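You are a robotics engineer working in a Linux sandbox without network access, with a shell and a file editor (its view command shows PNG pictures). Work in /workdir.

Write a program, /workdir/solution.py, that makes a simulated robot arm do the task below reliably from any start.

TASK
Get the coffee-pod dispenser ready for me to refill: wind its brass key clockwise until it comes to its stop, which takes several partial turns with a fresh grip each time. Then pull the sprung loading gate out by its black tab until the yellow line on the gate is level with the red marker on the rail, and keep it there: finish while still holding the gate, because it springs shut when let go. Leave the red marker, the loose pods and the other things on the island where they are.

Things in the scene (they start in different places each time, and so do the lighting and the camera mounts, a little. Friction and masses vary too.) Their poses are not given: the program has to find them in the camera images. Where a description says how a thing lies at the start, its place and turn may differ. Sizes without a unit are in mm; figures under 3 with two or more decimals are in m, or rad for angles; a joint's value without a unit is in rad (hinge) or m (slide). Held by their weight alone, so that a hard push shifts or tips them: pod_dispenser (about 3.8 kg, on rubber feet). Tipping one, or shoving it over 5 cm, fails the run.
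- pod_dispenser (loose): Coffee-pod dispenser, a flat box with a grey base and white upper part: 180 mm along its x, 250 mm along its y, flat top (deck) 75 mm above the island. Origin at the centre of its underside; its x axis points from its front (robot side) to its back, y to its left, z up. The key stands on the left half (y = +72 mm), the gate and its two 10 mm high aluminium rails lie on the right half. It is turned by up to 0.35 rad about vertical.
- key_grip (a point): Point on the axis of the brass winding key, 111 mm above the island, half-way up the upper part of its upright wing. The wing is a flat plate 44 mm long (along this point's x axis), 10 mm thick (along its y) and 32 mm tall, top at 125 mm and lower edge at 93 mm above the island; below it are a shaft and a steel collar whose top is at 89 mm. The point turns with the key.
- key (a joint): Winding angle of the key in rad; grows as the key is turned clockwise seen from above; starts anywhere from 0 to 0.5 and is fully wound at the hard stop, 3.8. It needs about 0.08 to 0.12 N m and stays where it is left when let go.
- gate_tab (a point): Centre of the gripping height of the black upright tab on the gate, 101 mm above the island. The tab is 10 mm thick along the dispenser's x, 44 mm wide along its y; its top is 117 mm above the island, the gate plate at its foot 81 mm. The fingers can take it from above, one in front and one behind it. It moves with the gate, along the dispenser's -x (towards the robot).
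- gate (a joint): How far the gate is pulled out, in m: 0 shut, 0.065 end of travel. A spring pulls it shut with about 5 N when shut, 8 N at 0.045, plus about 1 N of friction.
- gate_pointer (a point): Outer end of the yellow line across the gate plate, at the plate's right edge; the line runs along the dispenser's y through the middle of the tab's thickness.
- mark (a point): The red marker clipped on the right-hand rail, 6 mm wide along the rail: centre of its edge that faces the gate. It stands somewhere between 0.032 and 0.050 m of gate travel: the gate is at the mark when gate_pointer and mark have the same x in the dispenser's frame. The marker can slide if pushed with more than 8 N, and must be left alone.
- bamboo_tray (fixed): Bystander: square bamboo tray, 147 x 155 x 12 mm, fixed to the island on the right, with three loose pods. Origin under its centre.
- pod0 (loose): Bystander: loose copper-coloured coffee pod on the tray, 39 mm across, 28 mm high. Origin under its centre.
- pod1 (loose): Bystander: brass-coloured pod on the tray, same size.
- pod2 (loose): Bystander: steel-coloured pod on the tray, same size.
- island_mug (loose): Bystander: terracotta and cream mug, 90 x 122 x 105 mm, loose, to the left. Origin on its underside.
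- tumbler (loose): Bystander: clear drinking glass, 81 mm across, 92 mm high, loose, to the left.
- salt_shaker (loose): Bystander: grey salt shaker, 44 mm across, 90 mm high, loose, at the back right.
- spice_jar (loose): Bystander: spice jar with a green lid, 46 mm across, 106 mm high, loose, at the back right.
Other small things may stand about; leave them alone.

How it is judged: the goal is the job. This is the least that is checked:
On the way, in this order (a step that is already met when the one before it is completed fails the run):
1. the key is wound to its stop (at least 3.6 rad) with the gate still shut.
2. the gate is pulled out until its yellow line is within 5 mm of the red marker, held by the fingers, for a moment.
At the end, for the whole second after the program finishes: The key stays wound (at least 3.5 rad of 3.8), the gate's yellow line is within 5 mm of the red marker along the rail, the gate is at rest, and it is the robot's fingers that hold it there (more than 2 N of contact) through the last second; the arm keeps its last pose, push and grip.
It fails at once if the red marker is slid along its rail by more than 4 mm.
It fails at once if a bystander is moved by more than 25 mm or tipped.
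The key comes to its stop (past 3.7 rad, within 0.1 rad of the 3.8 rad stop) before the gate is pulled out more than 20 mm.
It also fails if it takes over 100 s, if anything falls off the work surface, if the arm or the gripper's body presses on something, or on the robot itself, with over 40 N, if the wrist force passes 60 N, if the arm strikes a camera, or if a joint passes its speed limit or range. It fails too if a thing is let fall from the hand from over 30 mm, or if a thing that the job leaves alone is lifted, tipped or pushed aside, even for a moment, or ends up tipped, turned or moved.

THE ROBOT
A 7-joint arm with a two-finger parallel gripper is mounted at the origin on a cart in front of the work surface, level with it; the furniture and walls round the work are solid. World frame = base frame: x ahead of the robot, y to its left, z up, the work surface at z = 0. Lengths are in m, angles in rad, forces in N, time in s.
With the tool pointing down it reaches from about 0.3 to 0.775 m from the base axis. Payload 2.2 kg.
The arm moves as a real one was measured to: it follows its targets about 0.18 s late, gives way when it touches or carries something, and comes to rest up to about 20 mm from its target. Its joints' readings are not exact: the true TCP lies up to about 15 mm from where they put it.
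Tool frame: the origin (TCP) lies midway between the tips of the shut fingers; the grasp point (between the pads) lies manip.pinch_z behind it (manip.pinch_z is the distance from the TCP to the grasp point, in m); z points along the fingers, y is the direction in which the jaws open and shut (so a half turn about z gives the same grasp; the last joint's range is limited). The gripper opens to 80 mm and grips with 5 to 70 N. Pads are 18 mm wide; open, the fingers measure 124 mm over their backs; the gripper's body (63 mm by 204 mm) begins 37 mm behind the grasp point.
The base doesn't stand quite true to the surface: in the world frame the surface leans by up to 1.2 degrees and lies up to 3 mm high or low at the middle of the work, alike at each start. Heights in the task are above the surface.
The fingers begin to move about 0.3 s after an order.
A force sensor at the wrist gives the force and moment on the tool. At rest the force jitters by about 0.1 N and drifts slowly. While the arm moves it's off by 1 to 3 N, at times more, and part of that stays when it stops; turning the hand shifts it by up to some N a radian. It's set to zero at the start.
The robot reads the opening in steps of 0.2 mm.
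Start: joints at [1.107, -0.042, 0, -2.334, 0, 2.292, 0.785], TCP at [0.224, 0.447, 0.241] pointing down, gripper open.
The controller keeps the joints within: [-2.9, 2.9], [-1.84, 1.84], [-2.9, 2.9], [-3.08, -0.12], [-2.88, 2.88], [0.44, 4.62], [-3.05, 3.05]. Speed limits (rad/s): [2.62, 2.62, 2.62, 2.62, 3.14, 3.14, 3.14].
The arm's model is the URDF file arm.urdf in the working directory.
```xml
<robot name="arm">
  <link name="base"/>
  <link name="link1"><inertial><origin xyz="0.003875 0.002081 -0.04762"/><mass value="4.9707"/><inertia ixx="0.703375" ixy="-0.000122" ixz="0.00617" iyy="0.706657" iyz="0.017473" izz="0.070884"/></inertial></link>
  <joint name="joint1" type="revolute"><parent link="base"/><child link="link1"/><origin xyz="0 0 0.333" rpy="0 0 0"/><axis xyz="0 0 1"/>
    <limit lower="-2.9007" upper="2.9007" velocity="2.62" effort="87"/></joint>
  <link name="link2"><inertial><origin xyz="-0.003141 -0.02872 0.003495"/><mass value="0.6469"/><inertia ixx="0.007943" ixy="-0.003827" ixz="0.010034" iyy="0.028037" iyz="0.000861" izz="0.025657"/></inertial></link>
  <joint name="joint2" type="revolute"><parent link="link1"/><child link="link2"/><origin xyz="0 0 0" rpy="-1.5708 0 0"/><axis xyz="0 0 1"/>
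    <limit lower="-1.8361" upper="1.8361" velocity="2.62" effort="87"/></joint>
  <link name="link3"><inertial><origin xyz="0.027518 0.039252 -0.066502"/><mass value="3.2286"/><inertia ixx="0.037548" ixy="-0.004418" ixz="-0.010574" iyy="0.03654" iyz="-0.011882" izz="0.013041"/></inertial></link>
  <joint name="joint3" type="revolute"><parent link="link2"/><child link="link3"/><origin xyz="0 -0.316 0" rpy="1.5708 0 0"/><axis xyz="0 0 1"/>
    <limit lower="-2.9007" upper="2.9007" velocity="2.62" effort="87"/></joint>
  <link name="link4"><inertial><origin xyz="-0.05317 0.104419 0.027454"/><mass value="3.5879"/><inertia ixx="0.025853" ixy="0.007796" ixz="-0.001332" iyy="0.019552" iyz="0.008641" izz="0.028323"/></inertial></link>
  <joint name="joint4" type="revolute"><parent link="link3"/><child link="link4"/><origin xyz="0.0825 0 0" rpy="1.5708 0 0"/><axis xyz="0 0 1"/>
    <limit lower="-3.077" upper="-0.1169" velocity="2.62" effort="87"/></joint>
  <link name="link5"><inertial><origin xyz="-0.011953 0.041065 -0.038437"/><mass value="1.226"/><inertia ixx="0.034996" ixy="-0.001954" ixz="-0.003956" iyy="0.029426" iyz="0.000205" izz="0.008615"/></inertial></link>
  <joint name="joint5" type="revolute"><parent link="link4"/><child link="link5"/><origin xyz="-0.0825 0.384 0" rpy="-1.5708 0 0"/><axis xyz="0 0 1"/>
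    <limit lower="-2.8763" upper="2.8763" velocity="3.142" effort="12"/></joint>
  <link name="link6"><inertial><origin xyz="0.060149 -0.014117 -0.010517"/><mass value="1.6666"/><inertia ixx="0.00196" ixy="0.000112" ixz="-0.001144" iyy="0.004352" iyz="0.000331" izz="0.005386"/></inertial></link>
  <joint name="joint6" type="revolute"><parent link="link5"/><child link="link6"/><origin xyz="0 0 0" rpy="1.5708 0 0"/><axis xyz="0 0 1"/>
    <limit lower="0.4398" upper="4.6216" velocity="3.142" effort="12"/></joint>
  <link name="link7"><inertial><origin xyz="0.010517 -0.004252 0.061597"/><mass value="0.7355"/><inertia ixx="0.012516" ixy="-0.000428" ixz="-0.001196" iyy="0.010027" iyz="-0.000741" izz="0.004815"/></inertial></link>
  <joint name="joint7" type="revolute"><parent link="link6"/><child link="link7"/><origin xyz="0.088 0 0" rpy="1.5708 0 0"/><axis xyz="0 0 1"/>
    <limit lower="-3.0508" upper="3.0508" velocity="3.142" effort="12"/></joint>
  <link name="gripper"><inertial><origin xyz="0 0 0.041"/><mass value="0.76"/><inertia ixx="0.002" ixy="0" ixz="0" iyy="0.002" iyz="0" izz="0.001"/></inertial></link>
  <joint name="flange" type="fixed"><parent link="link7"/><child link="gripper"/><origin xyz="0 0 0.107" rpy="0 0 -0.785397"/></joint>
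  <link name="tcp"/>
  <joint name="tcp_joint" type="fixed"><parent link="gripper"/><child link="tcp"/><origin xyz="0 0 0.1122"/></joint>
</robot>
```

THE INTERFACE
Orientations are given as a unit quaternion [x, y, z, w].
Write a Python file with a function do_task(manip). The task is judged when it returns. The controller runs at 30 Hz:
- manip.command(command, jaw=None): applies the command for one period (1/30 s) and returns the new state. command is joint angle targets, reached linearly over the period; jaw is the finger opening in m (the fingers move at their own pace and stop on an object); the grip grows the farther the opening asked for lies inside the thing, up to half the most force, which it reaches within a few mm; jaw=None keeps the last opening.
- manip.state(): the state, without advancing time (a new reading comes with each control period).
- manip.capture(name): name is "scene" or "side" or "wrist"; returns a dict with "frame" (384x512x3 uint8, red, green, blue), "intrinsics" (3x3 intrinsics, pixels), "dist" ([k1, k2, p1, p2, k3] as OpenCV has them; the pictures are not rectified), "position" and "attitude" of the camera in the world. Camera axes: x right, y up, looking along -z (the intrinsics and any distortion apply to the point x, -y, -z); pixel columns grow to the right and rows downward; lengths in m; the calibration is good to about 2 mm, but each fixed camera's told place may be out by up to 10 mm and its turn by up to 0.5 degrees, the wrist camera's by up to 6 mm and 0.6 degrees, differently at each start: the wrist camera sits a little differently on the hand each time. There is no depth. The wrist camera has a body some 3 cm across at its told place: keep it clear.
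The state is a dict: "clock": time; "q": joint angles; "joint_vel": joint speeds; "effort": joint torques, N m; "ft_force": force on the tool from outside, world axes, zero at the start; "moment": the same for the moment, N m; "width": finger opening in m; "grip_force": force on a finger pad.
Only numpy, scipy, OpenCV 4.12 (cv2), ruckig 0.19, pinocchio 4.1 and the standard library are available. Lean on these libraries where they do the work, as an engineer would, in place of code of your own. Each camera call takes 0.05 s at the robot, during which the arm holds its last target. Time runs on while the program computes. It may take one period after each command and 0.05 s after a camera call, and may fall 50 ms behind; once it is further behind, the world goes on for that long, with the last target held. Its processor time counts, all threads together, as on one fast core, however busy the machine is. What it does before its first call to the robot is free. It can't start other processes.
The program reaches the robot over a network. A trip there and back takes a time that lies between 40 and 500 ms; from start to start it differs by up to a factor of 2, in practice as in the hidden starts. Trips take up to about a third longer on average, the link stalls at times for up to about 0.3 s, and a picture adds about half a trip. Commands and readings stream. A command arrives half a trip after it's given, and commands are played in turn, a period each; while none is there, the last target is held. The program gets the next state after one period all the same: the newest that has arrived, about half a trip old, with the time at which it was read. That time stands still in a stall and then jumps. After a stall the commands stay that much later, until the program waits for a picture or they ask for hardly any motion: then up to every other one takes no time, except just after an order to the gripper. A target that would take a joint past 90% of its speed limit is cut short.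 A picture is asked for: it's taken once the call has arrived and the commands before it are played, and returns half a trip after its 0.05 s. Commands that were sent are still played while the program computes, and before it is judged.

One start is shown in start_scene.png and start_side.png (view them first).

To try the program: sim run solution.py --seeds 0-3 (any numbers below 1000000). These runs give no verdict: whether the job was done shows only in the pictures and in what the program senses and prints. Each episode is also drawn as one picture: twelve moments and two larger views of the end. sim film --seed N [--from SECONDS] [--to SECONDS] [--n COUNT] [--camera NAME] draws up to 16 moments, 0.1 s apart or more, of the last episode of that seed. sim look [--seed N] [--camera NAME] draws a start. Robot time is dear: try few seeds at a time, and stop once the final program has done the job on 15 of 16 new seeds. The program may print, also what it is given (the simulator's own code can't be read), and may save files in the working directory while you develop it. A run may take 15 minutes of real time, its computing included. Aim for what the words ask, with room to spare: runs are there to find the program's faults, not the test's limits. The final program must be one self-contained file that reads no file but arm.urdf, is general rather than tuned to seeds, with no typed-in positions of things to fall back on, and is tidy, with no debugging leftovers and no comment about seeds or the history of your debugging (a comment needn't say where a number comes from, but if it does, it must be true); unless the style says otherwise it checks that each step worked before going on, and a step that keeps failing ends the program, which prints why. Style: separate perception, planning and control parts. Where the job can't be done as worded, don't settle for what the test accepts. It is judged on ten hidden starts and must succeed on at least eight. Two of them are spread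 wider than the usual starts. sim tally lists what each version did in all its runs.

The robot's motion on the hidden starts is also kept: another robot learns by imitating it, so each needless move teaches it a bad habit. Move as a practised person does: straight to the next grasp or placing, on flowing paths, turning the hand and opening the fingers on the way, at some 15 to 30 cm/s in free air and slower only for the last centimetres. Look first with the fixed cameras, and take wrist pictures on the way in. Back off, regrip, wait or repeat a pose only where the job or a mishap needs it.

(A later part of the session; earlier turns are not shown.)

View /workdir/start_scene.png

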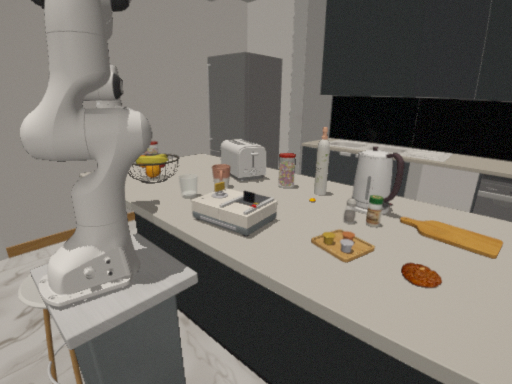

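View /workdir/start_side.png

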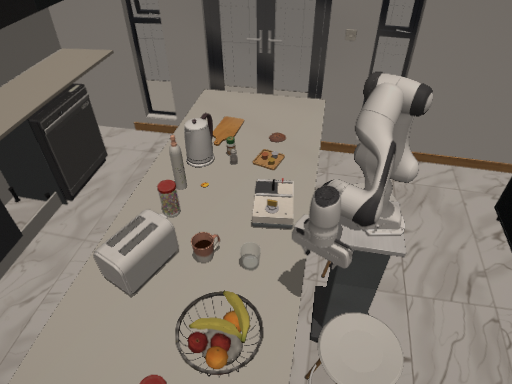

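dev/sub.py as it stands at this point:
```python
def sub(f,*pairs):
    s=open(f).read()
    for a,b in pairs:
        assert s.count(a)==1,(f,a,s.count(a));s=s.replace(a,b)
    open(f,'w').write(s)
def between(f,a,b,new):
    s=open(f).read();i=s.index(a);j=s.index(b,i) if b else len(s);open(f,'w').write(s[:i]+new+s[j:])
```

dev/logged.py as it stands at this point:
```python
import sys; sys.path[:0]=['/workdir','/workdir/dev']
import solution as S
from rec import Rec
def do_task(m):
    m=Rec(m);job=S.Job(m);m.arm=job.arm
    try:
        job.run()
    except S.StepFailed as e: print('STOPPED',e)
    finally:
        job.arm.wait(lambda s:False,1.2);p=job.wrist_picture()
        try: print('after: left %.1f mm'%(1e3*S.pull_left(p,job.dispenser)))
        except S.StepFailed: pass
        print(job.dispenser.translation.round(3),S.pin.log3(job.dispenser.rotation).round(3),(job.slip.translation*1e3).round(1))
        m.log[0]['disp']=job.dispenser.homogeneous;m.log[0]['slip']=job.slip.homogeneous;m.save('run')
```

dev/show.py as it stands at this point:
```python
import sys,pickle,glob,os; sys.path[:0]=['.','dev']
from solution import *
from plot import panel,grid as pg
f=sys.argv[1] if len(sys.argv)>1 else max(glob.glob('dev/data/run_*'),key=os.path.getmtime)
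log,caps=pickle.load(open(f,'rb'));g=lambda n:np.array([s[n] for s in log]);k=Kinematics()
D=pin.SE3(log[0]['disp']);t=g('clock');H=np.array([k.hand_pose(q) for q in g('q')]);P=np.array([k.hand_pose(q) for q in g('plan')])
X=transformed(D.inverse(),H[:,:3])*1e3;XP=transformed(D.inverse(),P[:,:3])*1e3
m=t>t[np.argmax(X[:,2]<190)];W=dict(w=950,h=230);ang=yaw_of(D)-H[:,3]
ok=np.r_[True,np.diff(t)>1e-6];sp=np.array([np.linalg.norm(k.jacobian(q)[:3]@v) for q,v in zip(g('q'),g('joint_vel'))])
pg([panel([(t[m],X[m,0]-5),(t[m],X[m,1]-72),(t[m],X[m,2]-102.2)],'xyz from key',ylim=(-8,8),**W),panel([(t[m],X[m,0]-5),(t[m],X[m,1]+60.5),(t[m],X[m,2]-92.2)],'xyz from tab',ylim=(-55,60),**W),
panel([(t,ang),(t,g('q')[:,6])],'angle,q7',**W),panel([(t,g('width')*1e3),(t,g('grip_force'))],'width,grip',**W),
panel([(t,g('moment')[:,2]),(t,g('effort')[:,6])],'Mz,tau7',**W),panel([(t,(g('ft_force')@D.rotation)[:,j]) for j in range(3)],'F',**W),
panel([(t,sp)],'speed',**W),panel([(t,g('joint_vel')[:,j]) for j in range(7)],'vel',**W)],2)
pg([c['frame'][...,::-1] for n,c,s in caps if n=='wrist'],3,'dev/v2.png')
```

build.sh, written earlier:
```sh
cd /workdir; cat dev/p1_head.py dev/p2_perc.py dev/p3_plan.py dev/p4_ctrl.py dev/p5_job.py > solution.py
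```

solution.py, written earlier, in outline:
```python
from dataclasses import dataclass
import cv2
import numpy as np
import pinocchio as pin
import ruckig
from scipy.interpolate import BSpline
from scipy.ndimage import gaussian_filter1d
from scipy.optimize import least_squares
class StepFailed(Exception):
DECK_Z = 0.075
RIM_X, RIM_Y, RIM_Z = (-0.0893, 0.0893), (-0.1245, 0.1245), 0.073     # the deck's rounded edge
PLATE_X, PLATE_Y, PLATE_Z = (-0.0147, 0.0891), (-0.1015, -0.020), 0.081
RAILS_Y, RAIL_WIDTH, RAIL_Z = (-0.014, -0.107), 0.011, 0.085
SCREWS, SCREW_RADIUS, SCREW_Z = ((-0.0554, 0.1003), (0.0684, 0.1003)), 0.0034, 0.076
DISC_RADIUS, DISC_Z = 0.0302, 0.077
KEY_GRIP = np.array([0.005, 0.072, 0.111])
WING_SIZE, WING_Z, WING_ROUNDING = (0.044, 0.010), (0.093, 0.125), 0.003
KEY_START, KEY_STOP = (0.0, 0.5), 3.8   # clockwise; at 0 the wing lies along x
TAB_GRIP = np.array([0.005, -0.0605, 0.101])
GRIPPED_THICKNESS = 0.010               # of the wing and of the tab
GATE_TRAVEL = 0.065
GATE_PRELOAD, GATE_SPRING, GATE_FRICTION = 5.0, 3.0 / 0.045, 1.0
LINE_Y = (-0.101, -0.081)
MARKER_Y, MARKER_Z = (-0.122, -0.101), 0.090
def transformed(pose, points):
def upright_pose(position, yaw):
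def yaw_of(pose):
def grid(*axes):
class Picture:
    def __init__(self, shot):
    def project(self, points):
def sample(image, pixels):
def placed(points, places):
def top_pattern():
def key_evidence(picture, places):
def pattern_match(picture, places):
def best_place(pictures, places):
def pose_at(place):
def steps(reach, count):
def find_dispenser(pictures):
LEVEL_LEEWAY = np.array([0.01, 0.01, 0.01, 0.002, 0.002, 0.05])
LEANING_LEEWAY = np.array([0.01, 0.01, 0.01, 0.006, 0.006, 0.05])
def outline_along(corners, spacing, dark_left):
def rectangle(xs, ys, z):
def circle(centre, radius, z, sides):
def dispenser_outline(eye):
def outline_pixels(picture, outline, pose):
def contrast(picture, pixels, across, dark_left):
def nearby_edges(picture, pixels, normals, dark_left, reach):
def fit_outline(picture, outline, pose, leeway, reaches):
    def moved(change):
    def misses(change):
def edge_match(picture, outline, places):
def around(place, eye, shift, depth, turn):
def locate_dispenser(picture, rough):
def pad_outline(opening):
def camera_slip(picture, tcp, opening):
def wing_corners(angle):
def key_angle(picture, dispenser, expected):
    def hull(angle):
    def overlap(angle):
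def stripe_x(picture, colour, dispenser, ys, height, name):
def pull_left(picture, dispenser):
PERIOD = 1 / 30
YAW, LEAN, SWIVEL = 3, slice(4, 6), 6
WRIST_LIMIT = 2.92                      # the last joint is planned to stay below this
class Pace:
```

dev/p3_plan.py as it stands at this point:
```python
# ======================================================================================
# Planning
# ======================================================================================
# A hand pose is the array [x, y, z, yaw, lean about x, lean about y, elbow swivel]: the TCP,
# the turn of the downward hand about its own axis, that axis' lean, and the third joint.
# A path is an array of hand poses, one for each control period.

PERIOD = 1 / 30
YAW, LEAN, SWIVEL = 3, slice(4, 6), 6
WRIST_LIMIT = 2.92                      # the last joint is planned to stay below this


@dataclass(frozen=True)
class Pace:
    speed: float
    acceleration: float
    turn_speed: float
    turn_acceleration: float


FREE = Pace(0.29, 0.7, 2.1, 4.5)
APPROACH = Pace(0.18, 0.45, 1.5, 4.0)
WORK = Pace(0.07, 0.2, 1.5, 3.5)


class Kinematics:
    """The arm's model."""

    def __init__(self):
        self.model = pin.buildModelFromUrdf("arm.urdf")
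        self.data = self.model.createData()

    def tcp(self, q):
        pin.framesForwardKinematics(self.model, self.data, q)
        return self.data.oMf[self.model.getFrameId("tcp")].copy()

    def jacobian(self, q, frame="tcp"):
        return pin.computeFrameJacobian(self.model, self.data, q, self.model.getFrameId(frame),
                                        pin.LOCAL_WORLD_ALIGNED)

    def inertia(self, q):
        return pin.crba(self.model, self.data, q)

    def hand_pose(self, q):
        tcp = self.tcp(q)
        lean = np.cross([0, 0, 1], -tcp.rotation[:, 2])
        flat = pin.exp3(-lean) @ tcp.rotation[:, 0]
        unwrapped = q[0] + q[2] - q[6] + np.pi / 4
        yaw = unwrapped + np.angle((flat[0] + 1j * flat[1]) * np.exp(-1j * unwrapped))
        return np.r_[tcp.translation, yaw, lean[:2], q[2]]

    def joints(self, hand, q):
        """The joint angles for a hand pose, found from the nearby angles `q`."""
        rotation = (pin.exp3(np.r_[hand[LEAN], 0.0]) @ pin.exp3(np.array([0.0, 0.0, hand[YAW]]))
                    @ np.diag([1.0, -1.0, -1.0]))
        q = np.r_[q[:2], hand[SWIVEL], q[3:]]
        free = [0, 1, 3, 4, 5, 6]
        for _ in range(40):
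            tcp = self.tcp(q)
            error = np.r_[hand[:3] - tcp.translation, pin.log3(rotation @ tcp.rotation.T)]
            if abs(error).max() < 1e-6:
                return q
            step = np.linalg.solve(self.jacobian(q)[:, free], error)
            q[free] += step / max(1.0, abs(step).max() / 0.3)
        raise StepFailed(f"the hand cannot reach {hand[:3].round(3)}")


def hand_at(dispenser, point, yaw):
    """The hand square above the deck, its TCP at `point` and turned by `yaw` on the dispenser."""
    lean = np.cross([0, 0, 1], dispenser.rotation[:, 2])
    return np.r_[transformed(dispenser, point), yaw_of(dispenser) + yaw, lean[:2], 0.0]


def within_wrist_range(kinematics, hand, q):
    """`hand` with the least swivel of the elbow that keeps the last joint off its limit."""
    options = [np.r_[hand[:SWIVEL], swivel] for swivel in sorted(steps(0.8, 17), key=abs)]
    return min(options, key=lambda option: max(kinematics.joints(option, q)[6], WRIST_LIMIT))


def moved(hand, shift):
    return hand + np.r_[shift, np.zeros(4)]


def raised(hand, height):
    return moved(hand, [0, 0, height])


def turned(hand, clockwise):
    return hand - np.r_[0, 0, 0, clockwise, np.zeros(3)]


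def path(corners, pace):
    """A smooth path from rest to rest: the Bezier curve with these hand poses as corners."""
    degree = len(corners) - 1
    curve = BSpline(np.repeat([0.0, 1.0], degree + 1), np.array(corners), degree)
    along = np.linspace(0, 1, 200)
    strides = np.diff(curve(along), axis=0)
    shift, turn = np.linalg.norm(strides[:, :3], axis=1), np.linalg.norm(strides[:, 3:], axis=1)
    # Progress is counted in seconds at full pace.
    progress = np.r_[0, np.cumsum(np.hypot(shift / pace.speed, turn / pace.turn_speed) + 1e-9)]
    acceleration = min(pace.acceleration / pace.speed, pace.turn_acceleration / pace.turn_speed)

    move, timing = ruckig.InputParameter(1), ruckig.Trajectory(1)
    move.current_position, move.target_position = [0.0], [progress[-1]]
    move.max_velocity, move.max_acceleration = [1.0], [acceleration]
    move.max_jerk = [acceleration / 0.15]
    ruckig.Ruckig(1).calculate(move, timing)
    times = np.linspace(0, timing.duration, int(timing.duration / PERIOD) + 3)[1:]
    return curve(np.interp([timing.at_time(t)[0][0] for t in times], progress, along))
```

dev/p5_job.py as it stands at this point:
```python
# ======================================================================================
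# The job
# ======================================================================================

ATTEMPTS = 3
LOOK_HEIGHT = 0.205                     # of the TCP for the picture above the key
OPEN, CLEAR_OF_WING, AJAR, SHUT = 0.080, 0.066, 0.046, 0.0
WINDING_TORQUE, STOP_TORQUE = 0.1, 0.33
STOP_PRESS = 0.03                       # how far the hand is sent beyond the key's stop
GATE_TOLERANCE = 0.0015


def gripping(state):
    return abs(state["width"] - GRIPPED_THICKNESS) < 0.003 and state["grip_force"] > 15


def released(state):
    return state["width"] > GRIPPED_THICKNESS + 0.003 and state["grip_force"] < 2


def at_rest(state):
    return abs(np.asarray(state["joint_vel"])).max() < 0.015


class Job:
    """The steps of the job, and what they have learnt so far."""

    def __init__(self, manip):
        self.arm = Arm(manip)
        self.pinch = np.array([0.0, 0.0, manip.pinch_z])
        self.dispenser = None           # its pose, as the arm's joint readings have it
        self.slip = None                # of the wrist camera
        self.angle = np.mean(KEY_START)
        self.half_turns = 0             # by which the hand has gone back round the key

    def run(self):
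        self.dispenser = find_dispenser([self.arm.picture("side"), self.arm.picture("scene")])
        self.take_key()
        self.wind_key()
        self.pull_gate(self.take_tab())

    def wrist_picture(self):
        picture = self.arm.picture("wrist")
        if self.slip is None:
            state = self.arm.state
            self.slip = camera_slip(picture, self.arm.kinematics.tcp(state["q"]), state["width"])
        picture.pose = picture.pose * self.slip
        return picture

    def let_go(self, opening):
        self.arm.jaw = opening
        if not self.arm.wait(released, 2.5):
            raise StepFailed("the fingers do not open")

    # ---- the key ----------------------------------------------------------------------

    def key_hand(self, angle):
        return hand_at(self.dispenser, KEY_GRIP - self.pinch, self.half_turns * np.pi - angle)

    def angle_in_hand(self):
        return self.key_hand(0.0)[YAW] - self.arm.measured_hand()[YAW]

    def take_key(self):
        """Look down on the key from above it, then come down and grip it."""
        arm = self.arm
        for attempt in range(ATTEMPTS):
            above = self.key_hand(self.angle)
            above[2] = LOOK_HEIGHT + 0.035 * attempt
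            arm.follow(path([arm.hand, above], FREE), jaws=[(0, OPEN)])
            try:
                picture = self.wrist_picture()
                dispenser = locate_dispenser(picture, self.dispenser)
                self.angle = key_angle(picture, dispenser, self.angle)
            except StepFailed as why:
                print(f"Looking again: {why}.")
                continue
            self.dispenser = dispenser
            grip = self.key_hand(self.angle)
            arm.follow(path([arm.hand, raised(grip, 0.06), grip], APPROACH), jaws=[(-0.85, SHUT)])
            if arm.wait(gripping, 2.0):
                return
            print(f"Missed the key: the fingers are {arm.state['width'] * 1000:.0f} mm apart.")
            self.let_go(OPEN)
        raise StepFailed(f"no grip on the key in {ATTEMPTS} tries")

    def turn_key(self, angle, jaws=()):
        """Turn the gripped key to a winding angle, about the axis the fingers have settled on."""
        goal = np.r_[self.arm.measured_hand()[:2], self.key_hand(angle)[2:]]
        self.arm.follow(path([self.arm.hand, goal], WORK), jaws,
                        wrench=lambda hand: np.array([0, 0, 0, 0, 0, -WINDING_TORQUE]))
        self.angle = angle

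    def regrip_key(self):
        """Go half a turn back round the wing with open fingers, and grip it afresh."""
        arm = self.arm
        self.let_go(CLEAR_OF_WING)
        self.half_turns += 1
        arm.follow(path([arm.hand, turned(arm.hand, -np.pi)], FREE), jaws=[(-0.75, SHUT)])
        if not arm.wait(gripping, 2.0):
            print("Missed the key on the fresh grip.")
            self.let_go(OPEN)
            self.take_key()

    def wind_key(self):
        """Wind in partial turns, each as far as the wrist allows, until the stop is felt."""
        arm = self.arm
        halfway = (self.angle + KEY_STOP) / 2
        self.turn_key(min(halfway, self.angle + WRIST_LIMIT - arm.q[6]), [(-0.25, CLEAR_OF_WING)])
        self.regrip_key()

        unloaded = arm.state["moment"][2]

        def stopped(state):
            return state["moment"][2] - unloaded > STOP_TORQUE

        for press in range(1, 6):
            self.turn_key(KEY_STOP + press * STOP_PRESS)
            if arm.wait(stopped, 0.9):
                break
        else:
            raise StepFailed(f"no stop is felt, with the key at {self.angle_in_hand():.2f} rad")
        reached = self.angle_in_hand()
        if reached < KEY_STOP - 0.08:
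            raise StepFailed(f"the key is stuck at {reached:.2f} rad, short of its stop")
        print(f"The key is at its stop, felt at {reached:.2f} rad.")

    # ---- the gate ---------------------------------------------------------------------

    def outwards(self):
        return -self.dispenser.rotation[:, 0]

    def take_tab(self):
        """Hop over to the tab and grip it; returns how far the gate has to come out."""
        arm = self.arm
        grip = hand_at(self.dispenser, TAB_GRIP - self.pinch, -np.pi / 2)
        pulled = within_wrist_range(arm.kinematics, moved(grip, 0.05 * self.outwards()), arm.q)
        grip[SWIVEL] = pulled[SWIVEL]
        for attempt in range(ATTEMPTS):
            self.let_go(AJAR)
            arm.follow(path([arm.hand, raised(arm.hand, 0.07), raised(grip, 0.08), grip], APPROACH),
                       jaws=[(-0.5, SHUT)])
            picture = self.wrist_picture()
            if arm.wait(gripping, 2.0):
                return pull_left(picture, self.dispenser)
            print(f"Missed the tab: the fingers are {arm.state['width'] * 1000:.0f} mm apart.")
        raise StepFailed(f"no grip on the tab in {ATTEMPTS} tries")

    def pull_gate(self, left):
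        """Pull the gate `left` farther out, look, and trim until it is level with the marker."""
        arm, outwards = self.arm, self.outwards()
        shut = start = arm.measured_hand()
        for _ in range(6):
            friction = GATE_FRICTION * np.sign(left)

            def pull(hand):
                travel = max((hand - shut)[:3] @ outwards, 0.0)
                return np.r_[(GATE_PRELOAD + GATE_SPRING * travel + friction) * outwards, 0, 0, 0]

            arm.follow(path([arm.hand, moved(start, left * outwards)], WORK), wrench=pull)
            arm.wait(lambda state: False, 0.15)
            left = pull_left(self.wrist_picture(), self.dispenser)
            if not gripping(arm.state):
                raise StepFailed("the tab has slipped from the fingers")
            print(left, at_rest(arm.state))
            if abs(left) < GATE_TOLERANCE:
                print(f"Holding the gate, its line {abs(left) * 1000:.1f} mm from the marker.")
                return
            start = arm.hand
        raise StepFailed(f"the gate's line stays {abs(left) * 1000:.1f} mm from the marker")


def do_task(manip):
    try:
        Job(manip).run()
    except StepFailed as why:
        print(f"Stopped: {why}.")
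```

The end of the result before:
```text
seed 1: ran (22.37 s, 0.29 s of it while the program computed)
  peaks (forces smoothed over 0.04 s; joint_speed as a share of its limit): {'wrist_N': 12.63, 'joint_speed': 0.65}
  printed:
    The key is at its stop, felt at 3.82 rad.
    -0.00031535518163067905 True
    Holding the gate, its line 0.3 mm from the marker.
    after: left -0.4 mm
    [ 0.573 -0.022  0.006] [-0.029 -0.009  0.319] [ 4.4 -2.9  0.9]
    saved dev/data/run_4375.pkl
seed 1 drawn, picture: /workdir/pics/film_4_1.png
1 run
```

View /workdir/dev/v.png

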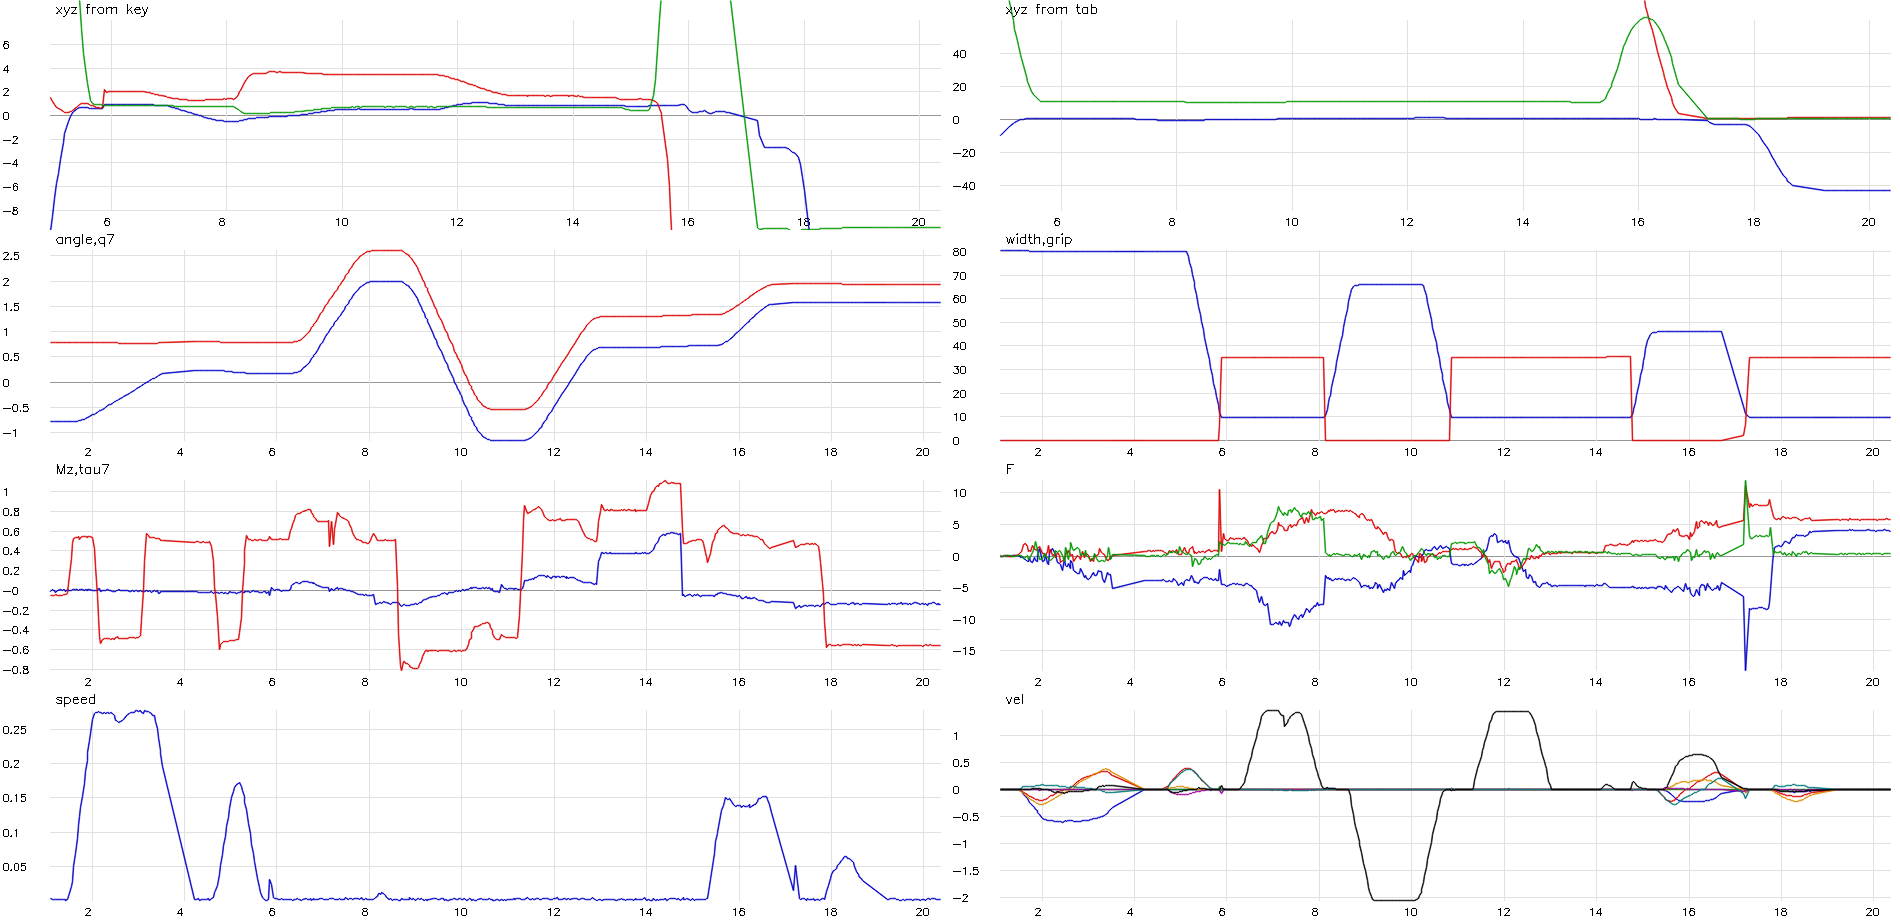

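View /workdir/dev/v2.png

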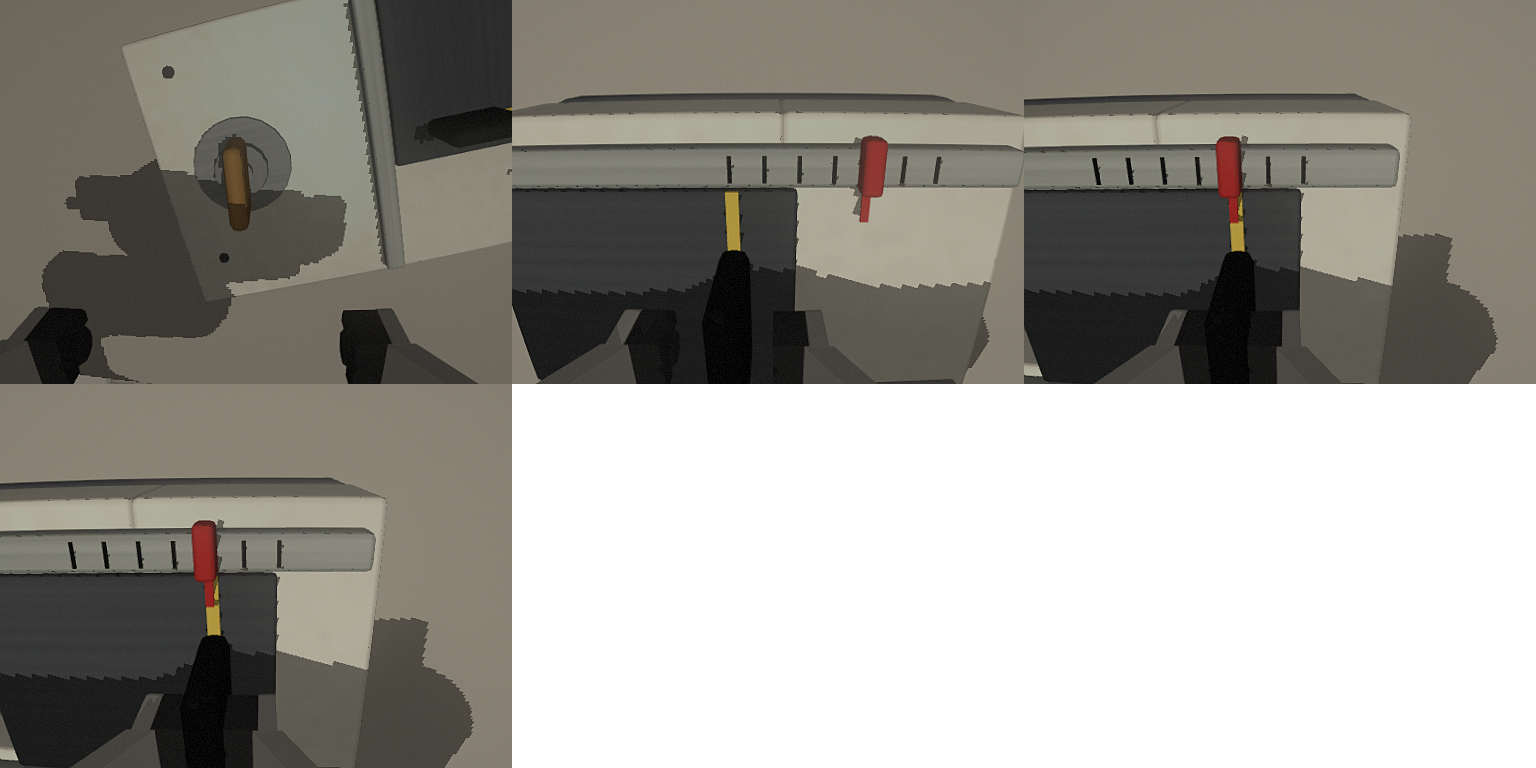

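```bash
cd /workdir; cat > dev/tri.py <<'E'
import sys,pickle; sys.path[:0]=['.','dev']
from solution import *
log,caps=pickle.load(open('dev/data/run_4375.pkl','rb'))
ims=[cv2.resize(c['frame'][y:y+170,x:x+200,::-1],None,fx=4,fy=4,interpolation=cv2.INTER_CUBIC) for (n,c,s),(x,y) in zip(caps,((90,110),(200,90)))]
cv2.imwrite('dev/v.png',np.hstack(ims))
E
python3 dev/tri.py; sim tally
```

View /workdir/dev/v.png

View /workdir/pics/film_4_1.png

```text
version 1, dev/probe0.py: 1 runs, on seeds 1; peak wrist force 1 N, highest fall 0 mm, largest shift of a thing to be left alone 1 mm
version 2, dev/calib.py: 2 runs, on seeds 11,16; peak wrist force 1 N, highest fall 0 mm, largest shift of a thing to be left alone 1 mm
version 3, dev/logged.py: 1 runs, on seeds 1; peak wrist force 13 N, highest fall 0 mm, largest shift of a thing to be left alone 1 mm
The program as it stands hasn't run.
```

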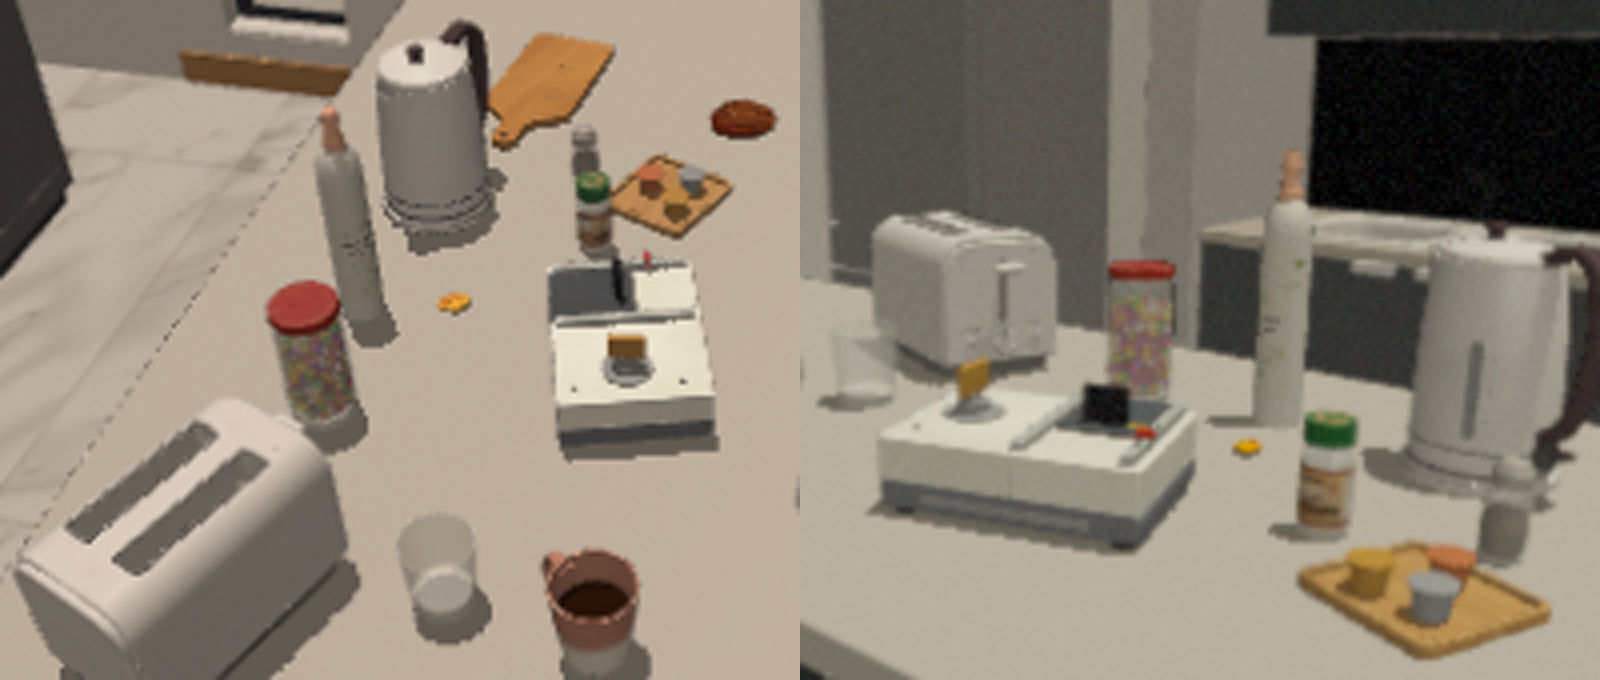

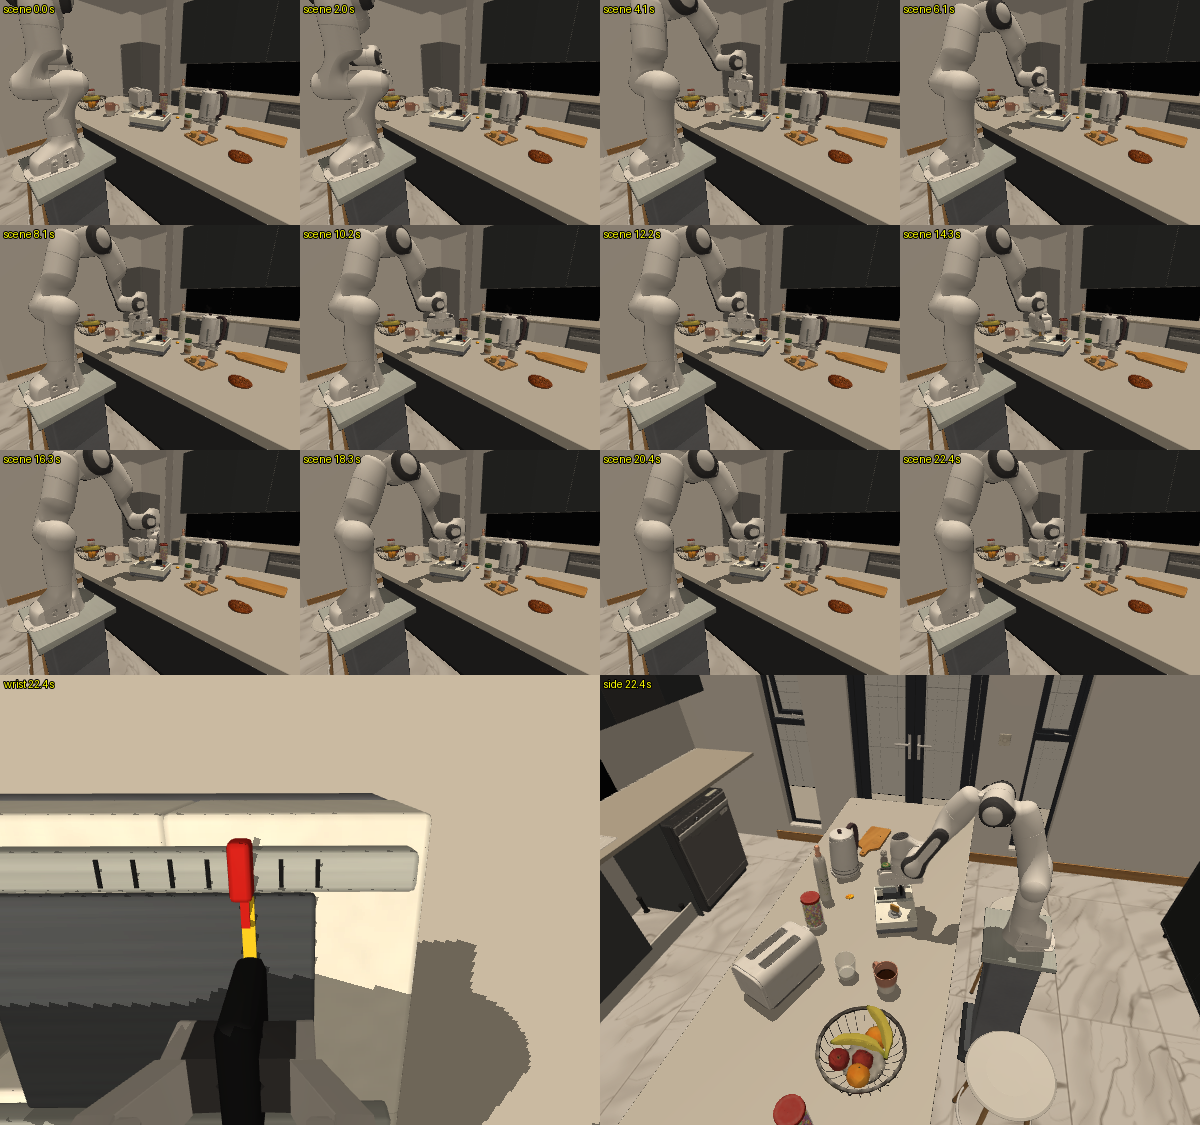

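```bash
cd /workdir; cat >> dev/tri.py <<'E'
for name,a,b in(('jar',(304,303),(1141,266)),('bottle',(329,110),(1293,152)),('kettle',(416,50),(1497,226)),('toaster',(255,425),(1010,238))):
    A=np.zeros((3,3));B=np.zeros(3)
    for (n,c,s),uv in zip(caps,((90+a[0]/4,110+a[1]/4),(200+(b[0]-800)/4,90+b[1]/4))):
        p=Picture(c);r=p.pose.rotation@np.r_[cv2.undistortPoints(np.array([[uv]]),c['intrinsics'],c['dist'])[0,0],1];r/=np.linalg.norm(r);M=np.eye(3)-np.outer(r,r);A+=M;B+=M@p.pose.translation
    print(name,np.linalg.solve(A,B).round(3))
E
python3 dev/tri.py
python3 - <<'E'
import sys;sys.path.insert(0,'dev')
from sub import *
sub('dev/p3_plan.py',("APPROACH = Pace(0.18, 0.45, 1.5, 4.0)","APPROACH = Pace(0.22, 0.55, 2.0, 4.5)"))
sub('dev/p5_job.py',("STOP_PRESS = 0.03 ","STOP_PRESS = 0.06 "),("range(1, 6)","range(1, 4)"),("WINDING_TORQUE, STOP_TORQUE = 0.1, 0.33","WINDING_TORQUE, STOP_TORQUE = 0.1, 0.3"),
("(-0.85, SHUT)","(-0.95, SHUT)"),("(-0.75, SHUT)","(-0.88, SHUT)"),("(-0.25, CLEAR","(-0.42, CLEAR"),("(-0.5, SHUT)","(-0.58, SHUT)"))
E
sh dev/build.sh; sim run dev/logged.py --seeds 13; python3 dev/show.py;  sim run dev/logged.py --seeds 11;
```

View /workdir/dev/v.png

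View /workdir/dev/v2.png

```text
jar [0.895 0.115 0.156]
bottle [ 0.917 -0.064  0.297]
kettle [ 0.898 -0.296  0.244]
toaster [0.87  0.308 0.167]
seed 13: ran (20.07 s, 0.34 s of it while the program computed)
  peaks (forces smoothed over 0.04 s; joint_speed as a share of its limit): {'wrist_N': 13.77, 'joint_speed': 0.65}
  printed:
    The key is at its stop, felt at 3.83 rad.
    0.0006102639062732645 True
    Holding the gate, its line 0.6 mm from the marker.
    after: left 0.5 mm
    [0.504 0.178 0.004] [-0.022 -0.014 -0.165] [-2.6 -1.7  2.8]
    saved dev/data/run_6200.pkl
seed 13 drawn, picture: /workdir/pics/film_5_13.png
1 run
seed 11: ran (19.42 s, 0.24 s of it while the program computed)
  peaks (forces smoothed over 0.04 s; joint_speed as a share of its limit): {'wrist_N': 9.45, 'joint_speed': 0.65}
  printed:
    The key is at its stop, felt at 3.83 rad.
    0.001087632012877357 True
    Holding the gate, its line 1.1 mm from the marker.
    after: left 1.0 mm
    [ 0.677 -0.017  0.007] [-0.04  -0.018 -0.332] [-1.3 -4.5 -2.9]
    saved dev/data/run_0035.pkl
seed 11 drawn, picture: /workdir/pics/film_6_11.png
1 run
```

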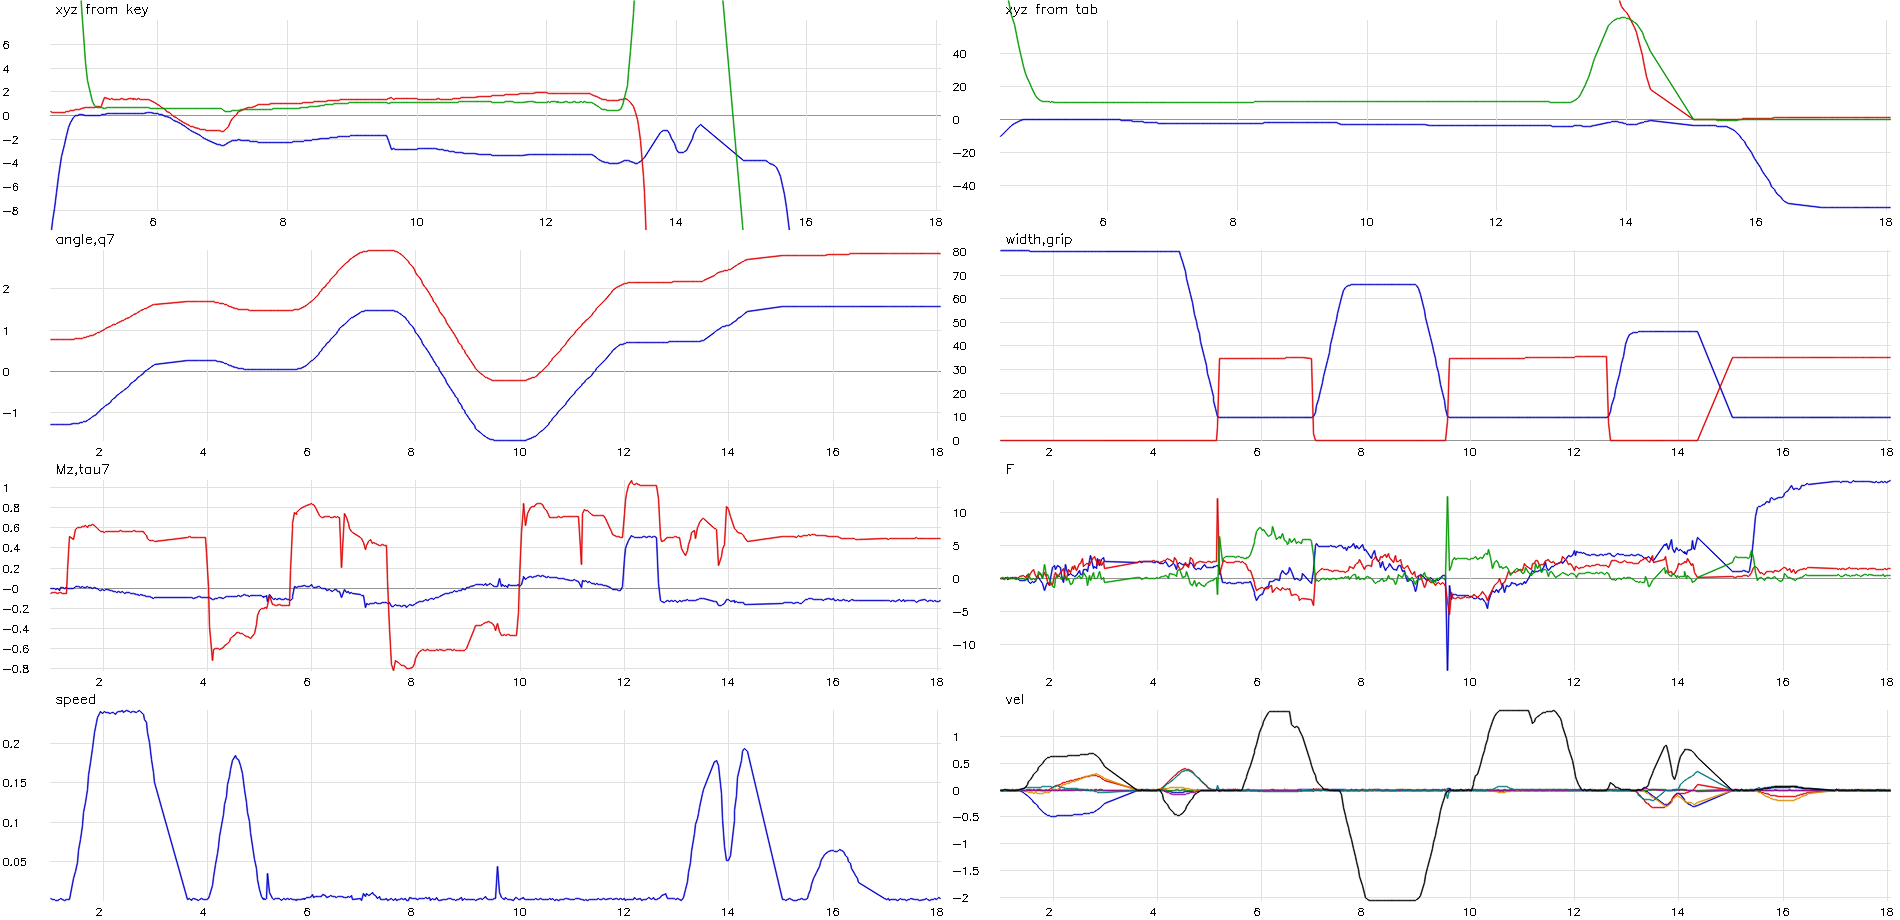

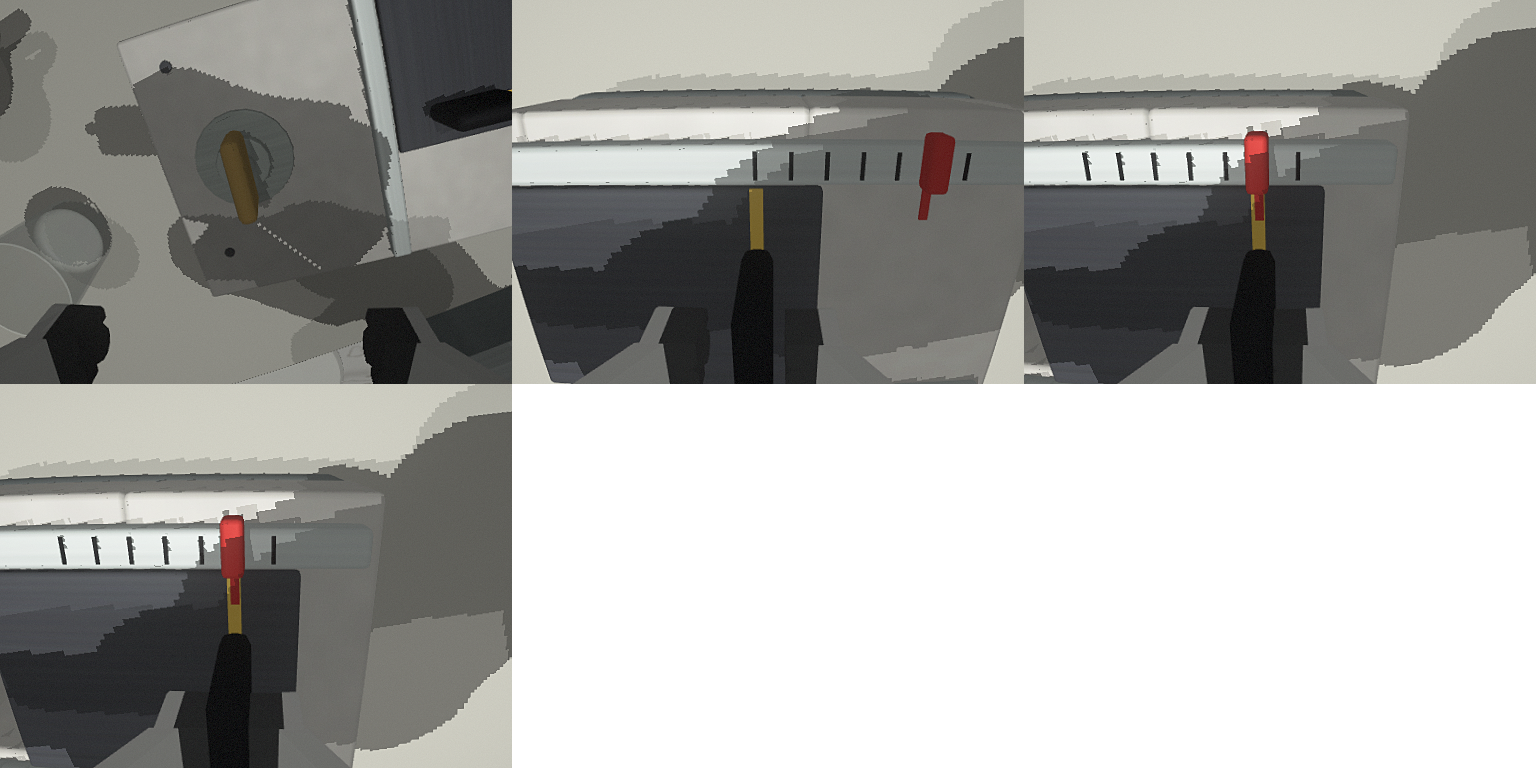

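```bash
cd /workdir; cat > dev/stats.py <<'E'
import sys,pickle,glob,os; sys.path[:0]=['.','dev']
from solution import *
np.set_printoptions(precision=1,suppress=True,linewidth=200)
k=Kinematics()
for f in sorted(glob.glob('dev/data/run_*'),key=os.path.getmtime):
    log,caps=pickle.load(open(f,'rb'));g=lambda n:np.array([s[n] for s in log])
    D=pin.SE3(log[0]['disp']);H=np.array([k.hand_pose(q) for q in g('q')]);X=transformed(D.inverse(),H[:,:3])*1e3;ang=yaw_of(D)-H[:,3]
    G=g('grip_force')>20;on=np.flatnonzero(G[1:]&~G[:-1])+4
    n=np.c_[np.sin(ang),np.cos(ang)];key=np.linalg.solve(n[on[:2]],[(X[i,:2]-[5,72])@n[i] for i in on[:2]])
    F=np.linalg.norm(g('ft_force'),axis=1);from scipy.signal import medfilt
    t=g('clock');M=g('moment')[:,2]
    print(f[-8:-4],'key err',key,'tab x err',(X[on[2],0]-5).round(1),'F max',F.max().round(1),medfilt(F,5).max().round(1),'stopM',(M[on[1]:on[2]].max()-M[on[1]+3]).round(2),'runM',(np.percentile(M[on[1]:on[1]+50],95)-M[on[1]+3]).round(2),'q7max',g('q')[:,6].max().round(2),'cmd7',g('cmd')[:,6].max().round(2),'w',g('width')[on]*1e3,'end drift',np.ptp(X[-30:],axis=0), 'trip',(caps[1][2]['clock']-caps[0][2]['clock']).__round__(2))
E
python3 dev/stats.py
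```

```text
4375 key err [-0.   2.2] tab x err -2.7 F max 24.5 13.7 stopM 0.56 runM 0.13 q7max 2.6 cmd7 2.65 w [9.8 9.8 9.8] end drift [0. 0. 0.] trip 0.53
6200 key err [-2.8  1.5] tab x err -3.8 F max 18.8 14.8 stopM 0.49 runM 0.09 q7max 2.93 cmd7 2.97 w [9.8 9.8 9.8] end drift [0. 0. 0.] trip 0.46
0035 key err [-1.6  2.6] tab x err -2.1 F max 11.5 9.7 stopM 0.64 runM 0.12 q7max 2.93 cmd7 2.97 w [9.8 9.8 9.8] end drift [0. 0. 0.] trip 0.28
```

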